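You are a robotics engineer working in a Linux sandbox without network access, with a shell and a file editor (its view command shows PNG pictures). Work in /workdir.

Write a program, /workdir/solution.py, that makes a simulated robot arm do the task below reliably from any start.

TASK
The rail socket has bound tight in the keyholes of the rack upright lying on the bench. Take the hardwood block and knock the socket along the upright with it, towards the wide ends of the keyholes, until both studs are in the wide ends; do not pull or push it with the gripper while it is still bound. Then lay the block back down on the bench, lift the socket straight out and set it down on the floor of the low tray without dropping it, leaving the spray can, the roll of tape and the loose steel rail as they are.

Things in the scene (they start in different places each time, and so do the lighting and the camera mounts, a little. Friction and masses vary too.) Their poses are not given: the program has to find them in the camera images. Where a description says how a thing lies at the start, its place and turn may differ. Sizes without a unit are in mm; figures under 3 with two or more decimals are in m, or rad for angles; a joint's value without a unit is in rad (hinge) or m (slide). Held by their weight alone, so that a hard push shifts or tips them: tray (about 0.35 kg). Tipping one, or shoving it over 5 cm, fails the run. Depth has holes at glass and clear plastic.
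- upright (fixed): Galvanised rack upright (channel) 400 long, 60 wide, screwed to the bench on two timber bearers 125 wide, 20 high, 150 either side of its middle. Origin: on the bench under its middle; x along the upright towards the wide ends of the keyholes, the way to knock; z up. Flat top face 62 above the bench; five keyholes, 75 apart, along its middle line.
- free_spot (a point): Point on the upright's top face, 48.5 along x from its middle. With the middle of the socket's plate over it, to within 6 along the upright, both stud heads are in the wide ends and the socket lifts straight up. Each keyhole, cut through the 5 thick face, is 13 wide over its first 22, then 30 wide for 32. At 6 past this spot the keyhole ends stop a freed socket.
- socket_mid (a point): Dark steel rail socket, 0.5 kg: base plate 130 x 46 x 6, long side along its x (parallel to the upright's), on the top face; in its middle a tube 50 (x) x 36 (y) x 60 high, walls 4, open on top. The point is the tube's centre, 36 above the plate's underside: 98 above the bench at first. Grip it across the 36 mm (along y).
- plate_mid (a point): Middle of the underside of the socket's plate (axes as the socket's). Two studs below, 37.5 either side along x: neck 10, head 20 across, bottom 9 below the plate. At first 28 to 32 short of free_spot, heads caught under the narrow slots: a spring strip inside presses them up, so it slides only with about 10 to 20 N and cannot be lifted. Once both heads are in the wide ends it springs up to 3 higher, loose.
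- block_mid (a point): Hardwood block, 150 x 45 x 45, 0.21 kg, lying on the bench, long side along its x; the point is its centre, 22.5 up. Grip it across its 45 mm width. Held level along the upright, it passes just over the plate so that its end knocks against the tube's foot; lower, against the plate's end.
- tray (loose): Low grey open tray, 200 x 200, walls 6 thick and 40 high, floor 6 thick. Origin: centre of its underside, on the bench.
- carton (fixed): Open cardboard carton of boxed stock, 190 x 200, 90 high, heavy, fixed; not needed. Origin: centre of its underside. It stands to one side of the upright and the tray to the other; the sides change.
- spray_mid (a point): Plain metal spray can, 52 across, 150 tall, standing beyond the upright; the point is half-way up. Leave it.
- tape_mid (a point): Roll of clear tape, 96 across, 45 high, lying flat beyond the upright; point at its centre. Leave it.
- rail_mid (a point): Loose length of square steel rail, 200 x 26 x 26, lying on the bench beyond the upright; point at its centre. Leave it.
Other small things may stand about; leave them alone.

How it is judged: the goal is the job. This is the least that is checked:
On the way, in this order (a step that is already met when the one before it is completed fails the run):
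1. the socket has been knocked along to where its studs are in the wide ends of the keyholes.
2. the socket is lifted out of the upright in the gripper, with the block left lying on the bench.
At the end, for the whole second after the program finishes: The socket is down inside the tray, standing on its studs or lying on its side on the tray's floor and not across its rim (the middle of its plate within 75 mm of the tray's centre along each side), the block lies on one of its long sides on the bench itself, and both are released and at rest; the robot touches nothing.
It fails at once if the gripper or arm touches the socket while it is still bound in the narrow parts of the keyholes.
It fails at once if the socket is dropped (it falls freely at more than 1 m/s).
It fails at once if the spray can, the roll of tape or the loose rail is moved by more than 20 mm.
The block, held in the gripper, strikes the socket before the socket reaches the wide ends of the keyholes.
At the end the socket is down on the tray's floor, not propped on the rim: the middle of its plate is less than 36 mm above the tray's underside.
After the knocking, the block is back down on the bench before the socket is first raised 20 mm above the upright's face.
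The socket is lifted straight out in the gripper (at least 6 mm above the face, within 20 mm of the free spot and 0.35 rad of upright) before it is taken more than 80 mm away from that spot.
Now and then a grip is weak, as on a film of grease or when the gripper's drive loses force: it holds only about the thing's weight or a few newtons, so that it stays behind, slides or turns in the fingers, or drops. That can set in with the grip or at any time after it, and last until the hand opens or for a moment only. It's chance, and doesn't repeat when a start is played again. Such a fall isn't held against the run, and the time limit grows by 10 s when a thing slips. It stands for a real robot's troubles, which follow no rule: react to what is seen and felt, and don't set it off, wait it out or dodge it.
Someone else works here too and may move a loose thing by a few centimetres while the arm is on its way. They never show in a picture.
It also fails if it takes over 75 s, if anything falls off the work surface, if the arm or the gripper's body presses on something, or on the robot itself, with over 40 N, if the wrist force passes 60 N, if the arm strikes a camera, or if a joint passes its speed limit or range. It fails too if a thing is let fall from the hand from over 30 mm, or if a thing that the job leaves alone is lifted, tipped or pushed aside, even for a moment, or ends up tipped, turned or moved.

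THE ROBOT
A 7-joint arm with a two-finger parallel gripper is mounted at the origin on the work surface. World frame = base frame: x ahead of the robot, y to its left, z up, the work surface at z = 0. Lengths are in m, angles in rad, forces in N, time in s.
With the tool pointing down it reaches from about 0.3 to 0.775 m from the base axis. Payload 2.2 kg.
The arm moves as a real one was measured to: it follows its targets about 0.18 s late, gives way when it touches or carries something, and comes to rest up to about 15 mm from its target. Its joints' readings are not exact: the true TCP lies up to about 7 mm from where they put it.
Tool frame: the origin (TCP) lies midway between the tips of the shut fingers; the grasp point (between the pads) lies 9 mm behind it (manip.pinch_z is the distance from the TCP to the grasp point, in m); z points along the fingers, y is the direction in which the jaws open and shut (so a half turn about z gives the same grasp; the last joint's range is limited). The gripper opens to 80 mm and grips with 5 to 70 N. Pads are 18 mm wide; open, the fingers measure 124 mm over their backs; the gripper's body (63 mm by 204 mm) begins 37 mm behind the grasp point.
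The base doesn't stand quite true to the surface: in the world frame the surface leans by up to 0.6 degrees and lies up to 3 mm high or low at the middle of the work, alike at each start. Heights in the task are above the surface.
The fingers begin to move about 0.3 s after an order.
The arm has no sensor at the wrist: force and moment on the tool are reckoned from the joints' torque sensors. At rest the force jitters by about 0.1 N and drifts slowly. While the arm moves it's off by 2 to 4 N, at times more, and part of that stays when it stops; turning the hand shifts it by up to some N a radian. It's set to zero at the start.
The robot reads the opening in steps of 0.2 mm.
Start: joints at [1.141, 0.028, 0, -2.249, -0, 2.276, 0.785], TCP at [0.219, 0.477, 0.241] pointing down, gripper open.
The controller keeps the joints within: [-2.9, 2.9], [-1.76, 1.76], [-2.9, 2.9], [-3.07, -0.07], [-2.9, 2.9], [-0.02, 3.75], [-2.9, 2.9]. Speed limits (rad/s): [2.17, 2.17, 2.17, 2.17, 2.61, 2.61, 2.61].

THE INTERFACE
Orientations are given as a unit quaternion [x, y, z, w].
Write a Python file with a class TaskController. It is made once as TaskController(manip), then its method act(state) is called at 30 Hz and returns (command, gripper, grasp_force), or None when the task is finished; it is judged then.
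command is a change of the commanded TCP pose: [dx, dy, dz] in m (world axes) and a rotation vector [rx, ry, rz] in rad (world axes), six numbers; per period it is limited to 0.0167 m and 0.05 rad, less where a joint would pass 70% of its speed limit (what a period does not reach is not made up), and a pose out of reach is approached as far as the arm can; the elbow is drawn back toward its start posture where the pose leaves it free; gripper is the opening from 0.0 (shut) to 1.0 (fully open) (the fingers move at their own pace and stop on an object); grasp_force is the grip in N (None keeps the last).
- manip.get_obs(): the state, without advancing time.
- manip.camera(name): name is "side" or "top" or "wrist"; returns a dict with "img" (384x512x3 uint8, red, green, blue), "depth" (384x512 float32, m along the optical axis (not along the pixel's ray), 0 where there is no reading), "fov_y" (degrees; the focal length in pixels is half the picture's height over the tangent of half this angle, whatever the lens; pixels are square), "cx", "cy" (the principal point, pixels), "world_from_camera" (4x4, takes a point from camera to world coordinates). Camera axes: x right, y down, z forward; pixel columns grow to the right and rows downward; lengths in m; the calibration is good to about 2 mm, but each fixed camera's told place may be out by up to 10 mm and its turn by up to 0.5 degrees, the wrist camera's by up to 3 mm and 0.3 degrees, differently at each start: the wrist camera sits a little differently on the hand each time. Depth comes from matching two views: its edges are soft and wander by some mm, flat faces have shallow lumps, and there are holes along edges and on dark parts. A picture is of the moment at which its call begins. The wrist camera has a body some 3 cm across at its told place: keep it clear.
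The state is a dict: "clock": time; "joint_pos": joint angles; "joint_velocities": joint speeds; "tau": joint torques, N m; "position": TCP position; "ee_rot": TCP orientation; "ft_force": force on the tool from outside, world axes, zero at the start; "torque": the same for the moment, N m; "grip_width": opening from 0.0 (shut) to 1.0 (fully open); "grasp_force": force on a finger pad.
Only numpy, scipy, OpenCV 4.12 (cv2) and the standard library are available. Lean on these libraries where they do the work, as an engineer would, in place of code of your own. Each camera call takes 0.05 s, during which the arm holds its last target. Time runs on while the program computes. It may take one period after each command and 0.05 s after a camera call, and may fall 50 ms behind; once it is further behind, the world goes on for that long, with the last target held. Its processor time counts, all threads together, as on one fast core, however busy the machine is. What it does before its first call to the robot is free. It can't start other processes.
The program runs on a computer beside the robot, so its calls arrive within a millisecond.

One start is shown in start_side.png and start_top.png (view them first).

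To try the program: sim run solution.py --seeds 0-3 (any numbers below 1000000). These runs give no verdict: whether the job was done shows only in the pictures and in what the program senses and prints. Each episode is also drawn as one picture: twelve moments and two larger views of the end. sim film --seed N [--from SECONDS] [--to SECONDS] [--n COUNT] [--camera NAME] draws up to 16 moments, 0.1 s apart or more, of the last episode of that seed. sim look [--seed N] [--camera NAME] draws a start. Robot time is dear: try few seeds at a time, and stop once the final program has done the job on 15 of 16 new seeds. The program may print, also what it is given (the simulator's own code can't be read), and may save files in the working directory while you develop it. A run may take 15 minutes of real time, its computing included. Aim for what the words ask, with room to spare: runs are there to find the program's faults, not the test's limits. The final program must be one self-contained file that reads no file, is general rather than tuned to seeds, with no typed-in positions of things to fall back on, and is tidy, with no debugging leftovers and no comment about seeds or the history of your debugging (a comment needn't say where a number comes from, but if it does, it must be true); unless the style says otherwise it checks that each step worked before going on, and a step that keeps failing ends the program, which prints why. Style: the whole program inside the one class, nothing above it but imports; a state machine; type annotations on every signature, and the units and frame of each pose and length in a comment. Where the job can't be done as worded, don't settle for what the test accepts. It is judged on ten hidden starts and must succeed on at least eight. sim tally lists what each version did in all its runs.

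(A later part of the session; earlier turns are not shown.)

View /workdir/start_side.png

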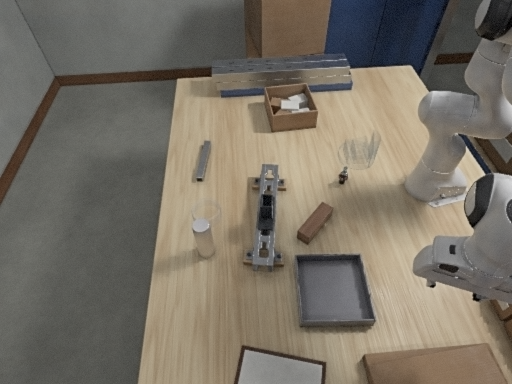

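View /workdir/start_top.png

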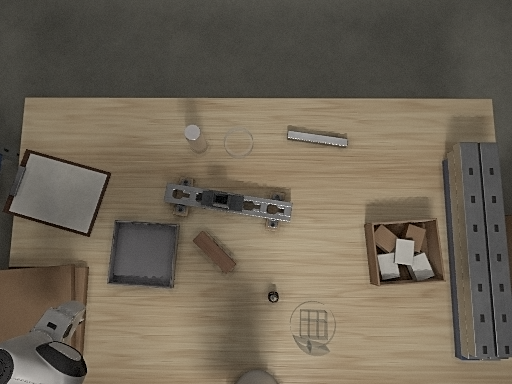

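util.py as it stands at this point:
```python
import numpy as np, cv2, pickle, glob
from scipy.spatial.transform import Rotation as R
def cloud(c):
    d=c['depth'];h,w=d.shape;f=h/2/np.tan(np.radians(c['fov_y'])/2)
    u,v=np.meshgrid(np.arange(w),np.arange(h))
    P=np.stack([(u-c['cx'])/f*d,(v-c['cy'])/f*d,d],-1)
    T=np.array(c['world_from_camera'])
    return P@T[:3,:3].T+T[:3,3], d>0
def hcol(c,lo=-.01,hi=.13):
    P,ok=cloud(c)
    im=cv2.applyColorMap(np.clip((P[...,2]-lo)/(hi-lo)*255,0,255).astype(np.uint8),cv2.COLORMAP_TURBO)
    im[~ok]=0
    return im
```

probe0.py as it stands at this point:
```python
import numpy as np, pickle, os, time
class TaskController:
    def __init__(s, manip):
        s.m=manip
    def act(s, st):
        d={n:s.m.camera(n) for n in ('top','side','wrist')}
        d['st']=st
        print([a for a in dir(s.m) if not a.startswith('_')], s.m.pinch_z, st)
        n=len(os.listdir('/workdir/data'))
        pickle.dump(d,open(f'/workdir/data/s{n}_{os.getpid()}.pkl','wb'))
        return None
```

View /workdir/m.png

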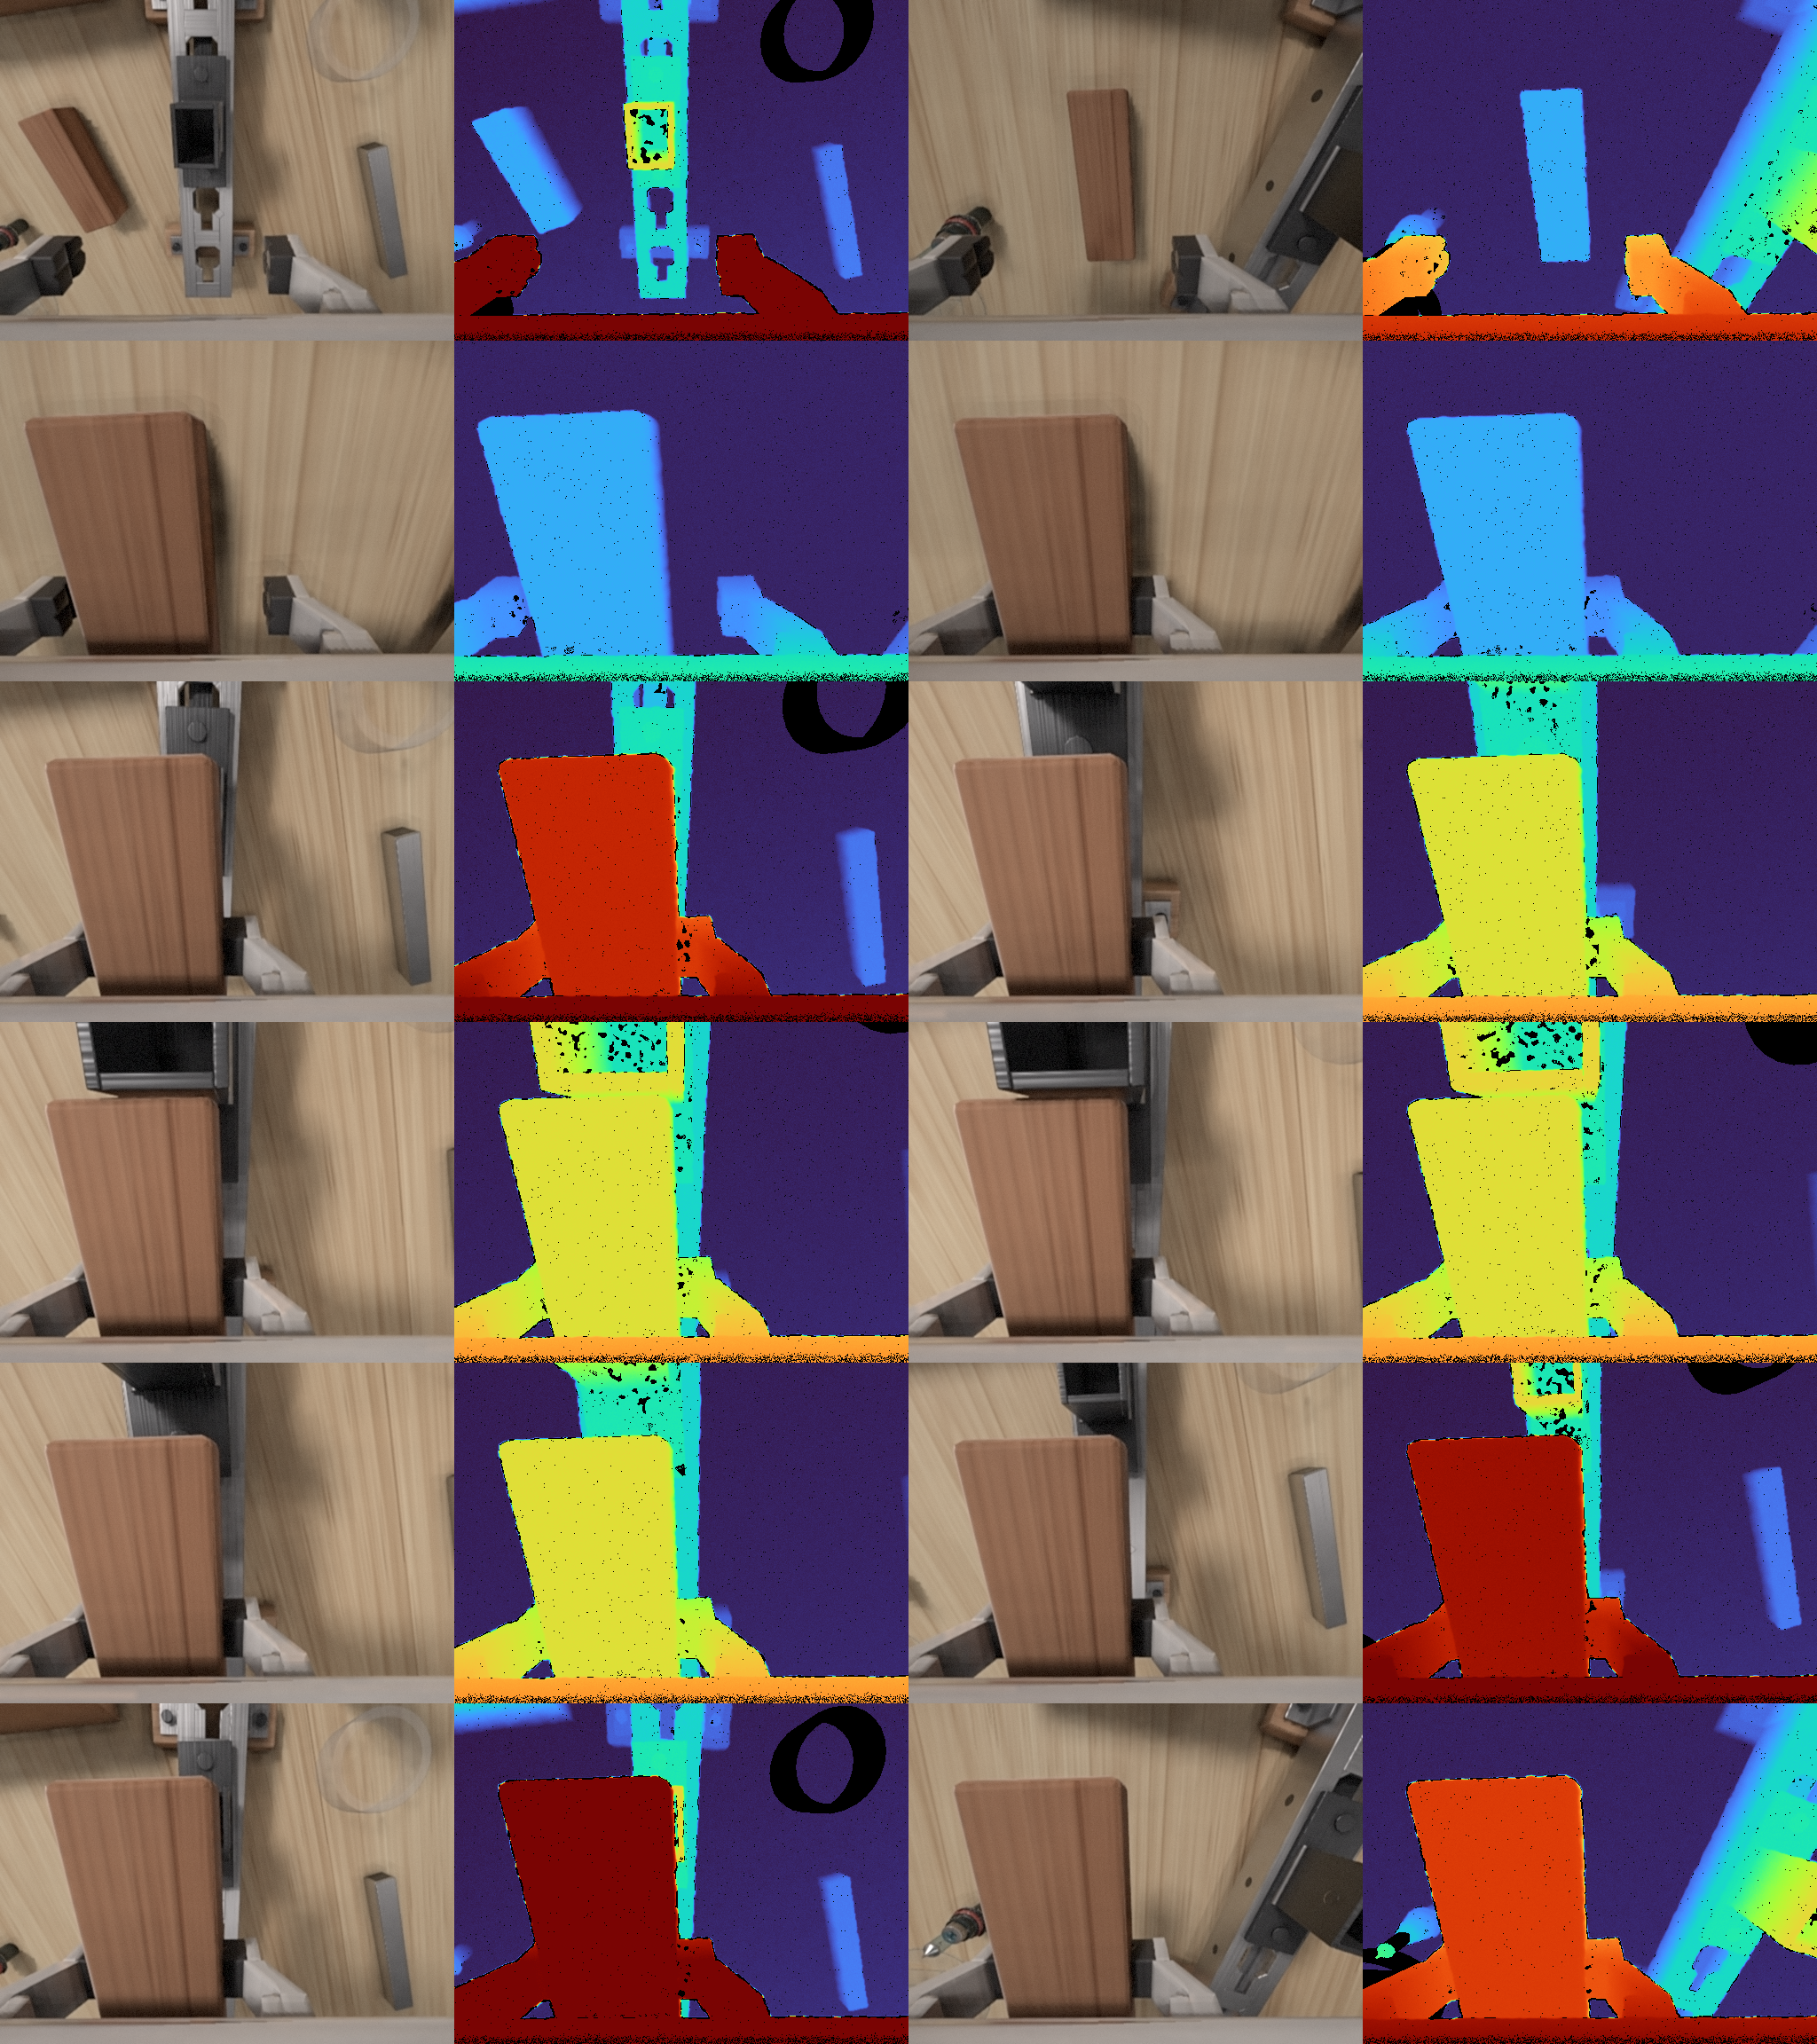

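```bash
cd /workdir; cat > kin.py <<'E'
import numpy as np
from scipy.spatial.transform import Rotation as R
DH=[(0,.333,0),(0,0,-1),(0,.316,1),(.0825,0,1),(-.0825,.384,-1),(0,0,1),(.088,0,1)]
def fk(q):
    T=np.eye(4);zs=[];ps=[]
    for (a,d,al),t in zip(DH,q):
        al*=np.pi/2;ca,sa,c,s=np.cos(al),np.sin(al),np.cos(t),np.sin(t)
        T=T@np.array([[c,-s,0,a],[s*ca,c*ca,-sa,-d*sa],[s*sa,c*sa,ca,d*ca],[0,0,0,1]])
        zs.append(T[:3,2]);ps.append(T[:3,3])
    p=T[:3,3]+T[:3,2]*(.107+.1122)
    J=np.array([np.r_[np.cross(z,p-o),z] for z,o in zip(zs,ps)]).T
    return p,T[:3,:3]@R.from_euler('z',-np.pi/4).as_matrix(),J
E
cat > t3.py <<'E'
from util import *
from kin import *
np.set_printoptions(precision=1,suppress=True,linewidth=200)
log,pics=pickle.load(open('p1.pkl','rb'))
print(fk(log[300]['joint_pos'])[0]*1000,log[300]['position']*1000)
t=np.array([l['clock'] for l in log]);Q=np.array([l['joint_pos'] for l in log]);E=[]
for l in log:
    J=fk(l['joint_pos'])[2]
    e=np.r_[l['cmd']-l['position'],(R.from_quat(l['cmdR'])*R.from_quat(l['ee_rot']).inv()).as_rotvec()]
    E.append(np.linalg.pinv(J)@e)
E=np.array(E);V=np.array([l['joint_velocities'] for l in log])
im=np.full((7*220,1600,3),255,np.uint8)
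for j in range(7):
    y0=j*220+110;cv2.line(im,(0,y0),(1600,y0),(0,0,0))
    for k in(-20,-10,10,20):cv2.line(im,(0,y0+k*3),(1600,y0+k*3),(220,220,220))
    Vs=np.interp(t+.07,t,V[:,j])
    for y,c in((np.clip(V[:,j]*300,-100,100),(255,0,0)),(np.clip((E[:,j]-.19*Vs)*3000,-108,108),(0,0,255))):
        cv2.polylines(im,[np.c_[t*60,y0-y].astype(np.int32)],False,c)
cv2.imwrite('m.png',im)
print(Q[::60]*1)
E
python3 t3.py
```

View /workdir/m.png

```text
[437.2   8.7  23.8] [437.2   8.7  23.8]
[[ 1.1  0.   0.  -2.2 -0.   2.3  0.8]
 [ 0.4  0.2 -0.4 -2.1  0.1  2.3 -0.5]
 [ 0.2  0.3 -0.2 -2.   0.1  2.3 -0.6]
 [ 0.1  0.  -0.1 -2.6  0.   2.6 -0.8]
 [ 0.1  0.1 -0.  -2.6  0.   2.8 -0.8]
 [ 0.   0.4 -0.  -2.6  0.   2.9 -0.8]
 [ 0.   0.1 -0.  -2.6  0.   2.6 -0.8]
 [-0.   0.3 -0.  -2.   0.   2.4 -0.6]
 [-0.1  0.5 -0.  -2.1  0.   2.5 -0.7]
 [-0.1  0.4  0.  -2.1  0.   2.5 -0.7]
 [-0.2  0.4  0.  -2.1  0.   2.5 -0.7]
 [-0.1  0.4  0.  -2.1  0.   2.5 -0.6]
 [-0.1  0.3  0.  -2.1  0.   2.4 -0.6]]
```

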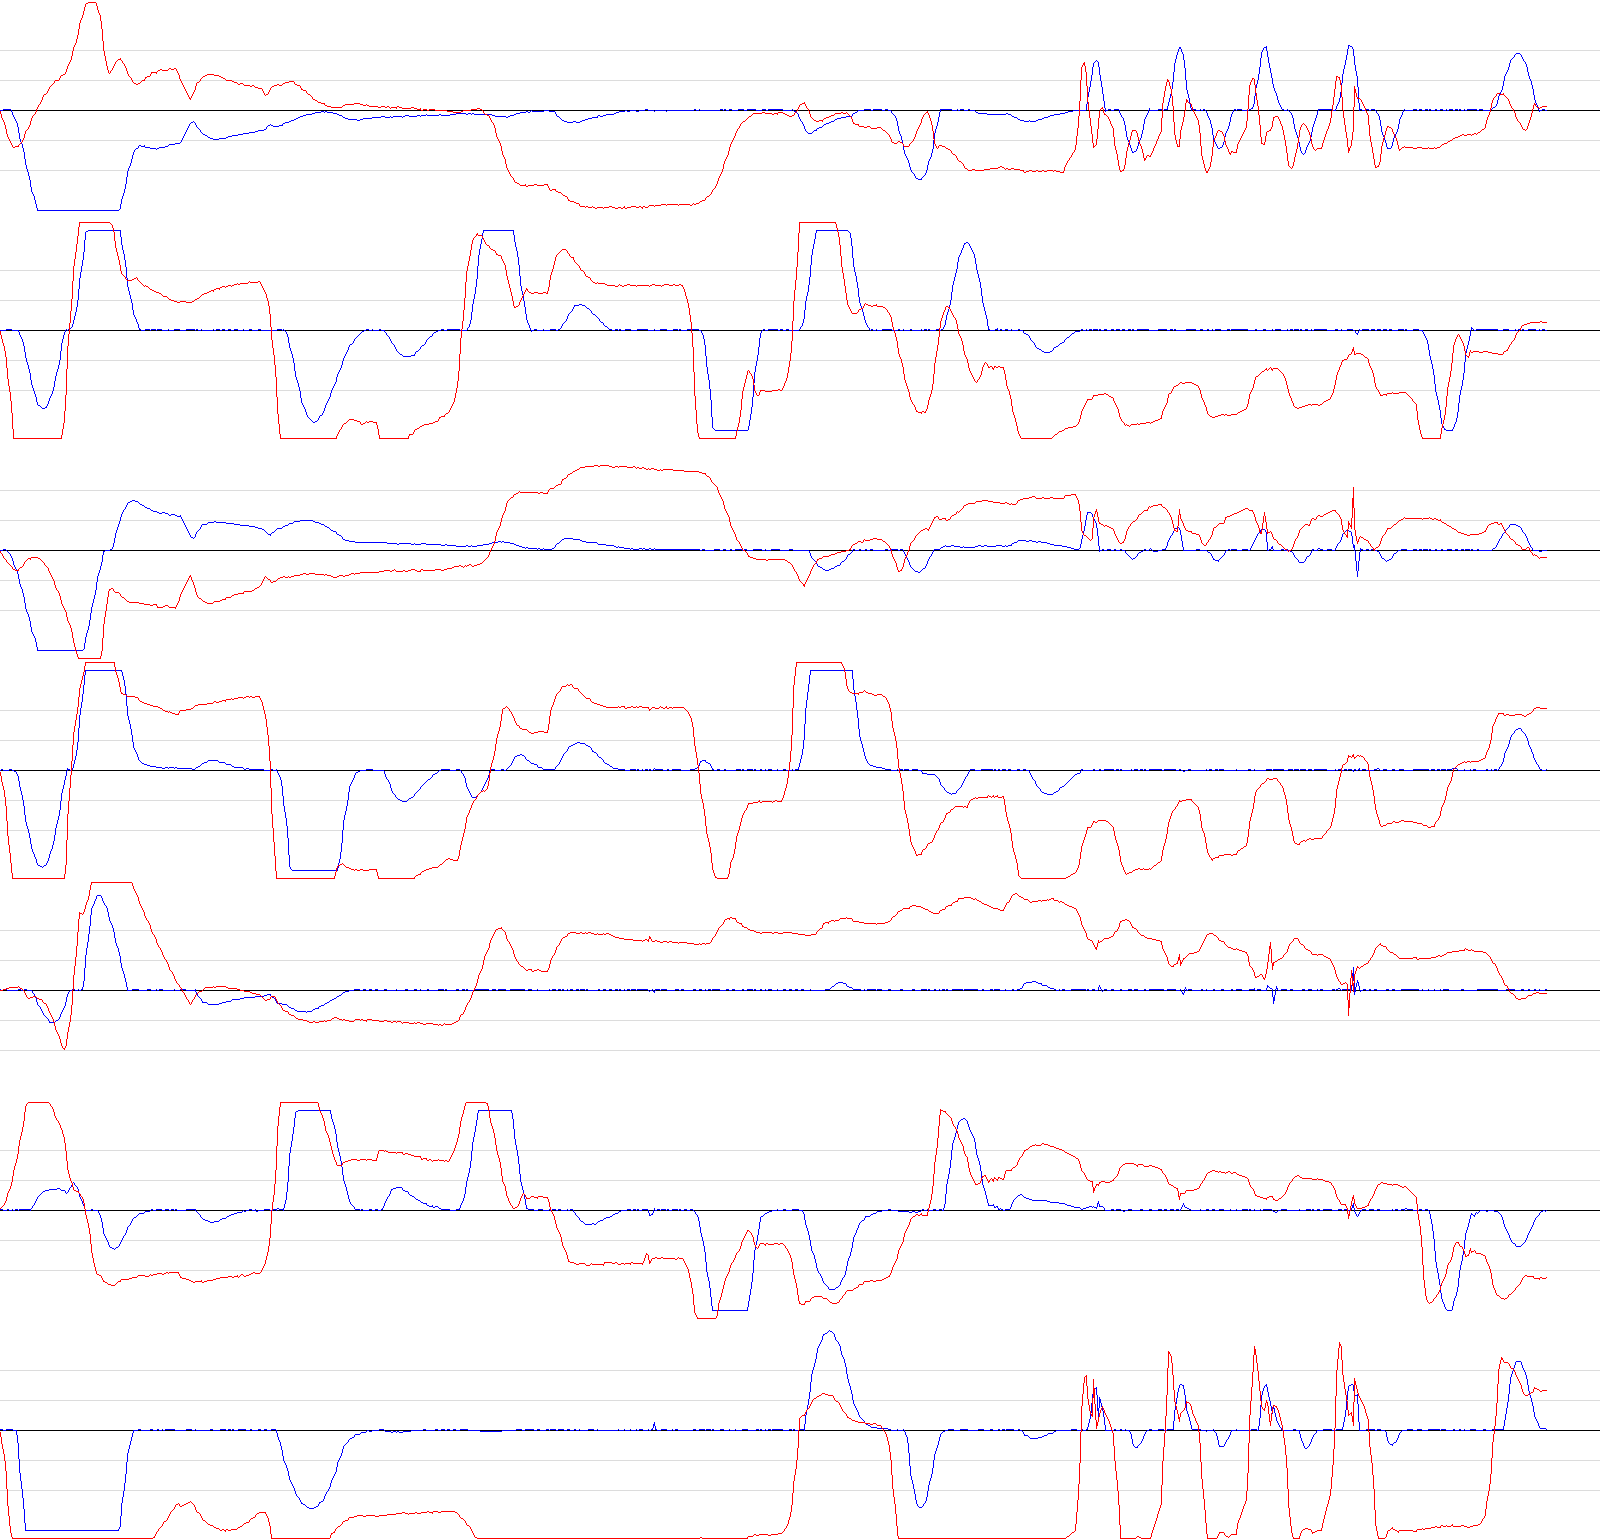

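```bash
cd /workdir; sed -i '/print(/d' probe0.py; for s in 6 10 11 13 20 21 23 28 30; do sim run probe0.py --seeds $s >/dev/null; f=$(ls -t data | head -1); mv data/$f data/seed$s.pkl; done; for i in 0 1 2 3 4 5; do mv data/s${i}_*.pkl data/seed$i.pkl; done; ls data
cat > t4.py <<'E'
from util import *
from scipy.optimize import least_squares
log,pics=pickle.load(open('p1.pkl','rb'))
t=np.array([l['clock'] for l in log]);C=np.array([l['cmd'] for l in log]);P=np.array([l['position'] for l in log])
tt=np.arange(0,17,.004)
def sim(p,j):
    dl,w,z,f=p;x=P[0,j];v=0;o=[]
    c=np.interp(tt-dl,t,C[:,j])
    for u in c:
        v+=.004*(w*w*(u-x)-2*z*w*v); fr=w*w*f*.004
        v=np.sign(v)*max(abs(v)-fr,0); x+=v*.004;o.append(x)
    return np.interp(t[t<17],tt,o)
for j in range(3):
    r=least_squares(lambda p:sim(p,j)-P[t<17,j],[.08,10,.7,.003],x_scale=[.01,1,.1,.001]);print(j,r.x,np.std(r.fun))
for n in ('up2','blk','ready','k1'):
    c=pics[n]['wrist'];Pw,ok=cloud(c);h,e=np.histogram(Pw[ok][:,2],np.arange(-.01,.14,.001));print(n,[(round(a*1000),b) for a,b in zip(e,h) if b>500])
E
python3 t4.py
```

```text
seed0.pkl
seed1.pkl
seed10.pkl
seed11.pkl
seed13.pkl
seed2.pkl
seed20.pkl
seed21.pkl
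seed23.pkl
seed28.pkl
seed3.pkl
seed30.pkl
seed4.pkl
seed5.pkl
seed6.pkl
0 [-3.29499909e-02  6.76078833e+00  8.68217548e-01  2.49577994e-03] 0.005226530033622076
1 [ 1.00935426e-01  8.12146872e+00  4.50306657e-01 -8.58305848e-05] 0.001703300405278748
2 [1.35919329e-01 1.23163043e+01 6.41707154e-01 1.03519603e-03] 0.0033603453917442887
up2 [(1, np.int64(1914)), (2, np.int64(9345)), (3, np.int64(19930)), (4, np.int64(26183)), (5, np.int64(24676)), (6, np.int64(19223)), (7, np.int64(11681)), (8, np.int64(5453)), (9, np.int64(1697)), (10, np.int64(524)), (22, np.int64(502)), (23, np.int64(623)), (24, np.int64(516)), (25, np.int64(654)), (26, np.int64(724)), (30, np.int64(559)), (31, np.int64(1037)), (32, np.int64(1439)), (33, np.int64(932)), (48, np.int64(1548)), (49, np.int64(2403)), (50, np.int64(1223)), (64, np.int64(920)), (65, np.int64(2010)), (66, np.int64(1971)), (67, np.int64(2273)), (68, np.int64(1939)), (71, np.int64(735)), (72, np.int64(1882)), (73, np.int64(1424))]
blk [(3, np.int64(4966)), (4, np.int64(30458)), (5, np.int64(51089)), (6, np.int64(27161)), (7, np.int64(4316)), (28, np.int64(502)), (29, np.int64(559)), (47, np.int64(516)), (48, np.int64(682)), (49, np.int64(2607)), (50, np.int64(6336)), (51, np.int64(3101)), (52, np.int64(520)), (66, np.int64(768)), (67, np.int64(2092)), (68, np.int64(1778)), (73, np.int64(1514)), (74, np.int64(2301)), (75, np.int64(691))]
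ready [(1, np.int64(629)), (2, np.int64(7867)), (3, np.int64(27853)), (4, np.int64(37670)), (5, np.int64(23727)), (6, np.int64(7341)), (7, np.int64(644)), (65, np.int64(1637)), (66, np.int64(1764)), (71, np.int64(2639)), (72, np.int64(3150)), (73, np.int64(901)), (120, np.int64(523)), (121, np.int64(899)), (122, np.int64(533)), (124, np.int64(502)), (125, np.int64(519)), (126, np.int64(599)), (127, np.int64(745)), (128, np.int64(1650)), (129, np.int64(12492)), (130, np.int64(25608)), (131, np.int64(5389)), (132, np.int64(515))]
k1 [(2, np.int64(4274)), (3, np.int64(20749)), (4, np.int64(36413)), (5, np.int64(27169)), (6, np.int64(9065)), (7, np.int64(832)), (65, np.int64(1136)), (66, np.int64(2263)), (67, np.int64(1045)), (71, np.int64(1175)), (72, np.int64(2633)), (73, np.int64(1233)), (121, np.int64(1157)), (122, np.int64(861)), (123, np.int64(672)), (124, np.int64(635)), (125, np.int64(677)), (126, np.int64(757)), (127, np.int64(879)), (128, np.int64(1040)), (129, np.int64(2889)), (130, np.int64(17578)), (131, np.int64(22221)), (132, np.int64(6955)), (133, np.int64(1336))]
```

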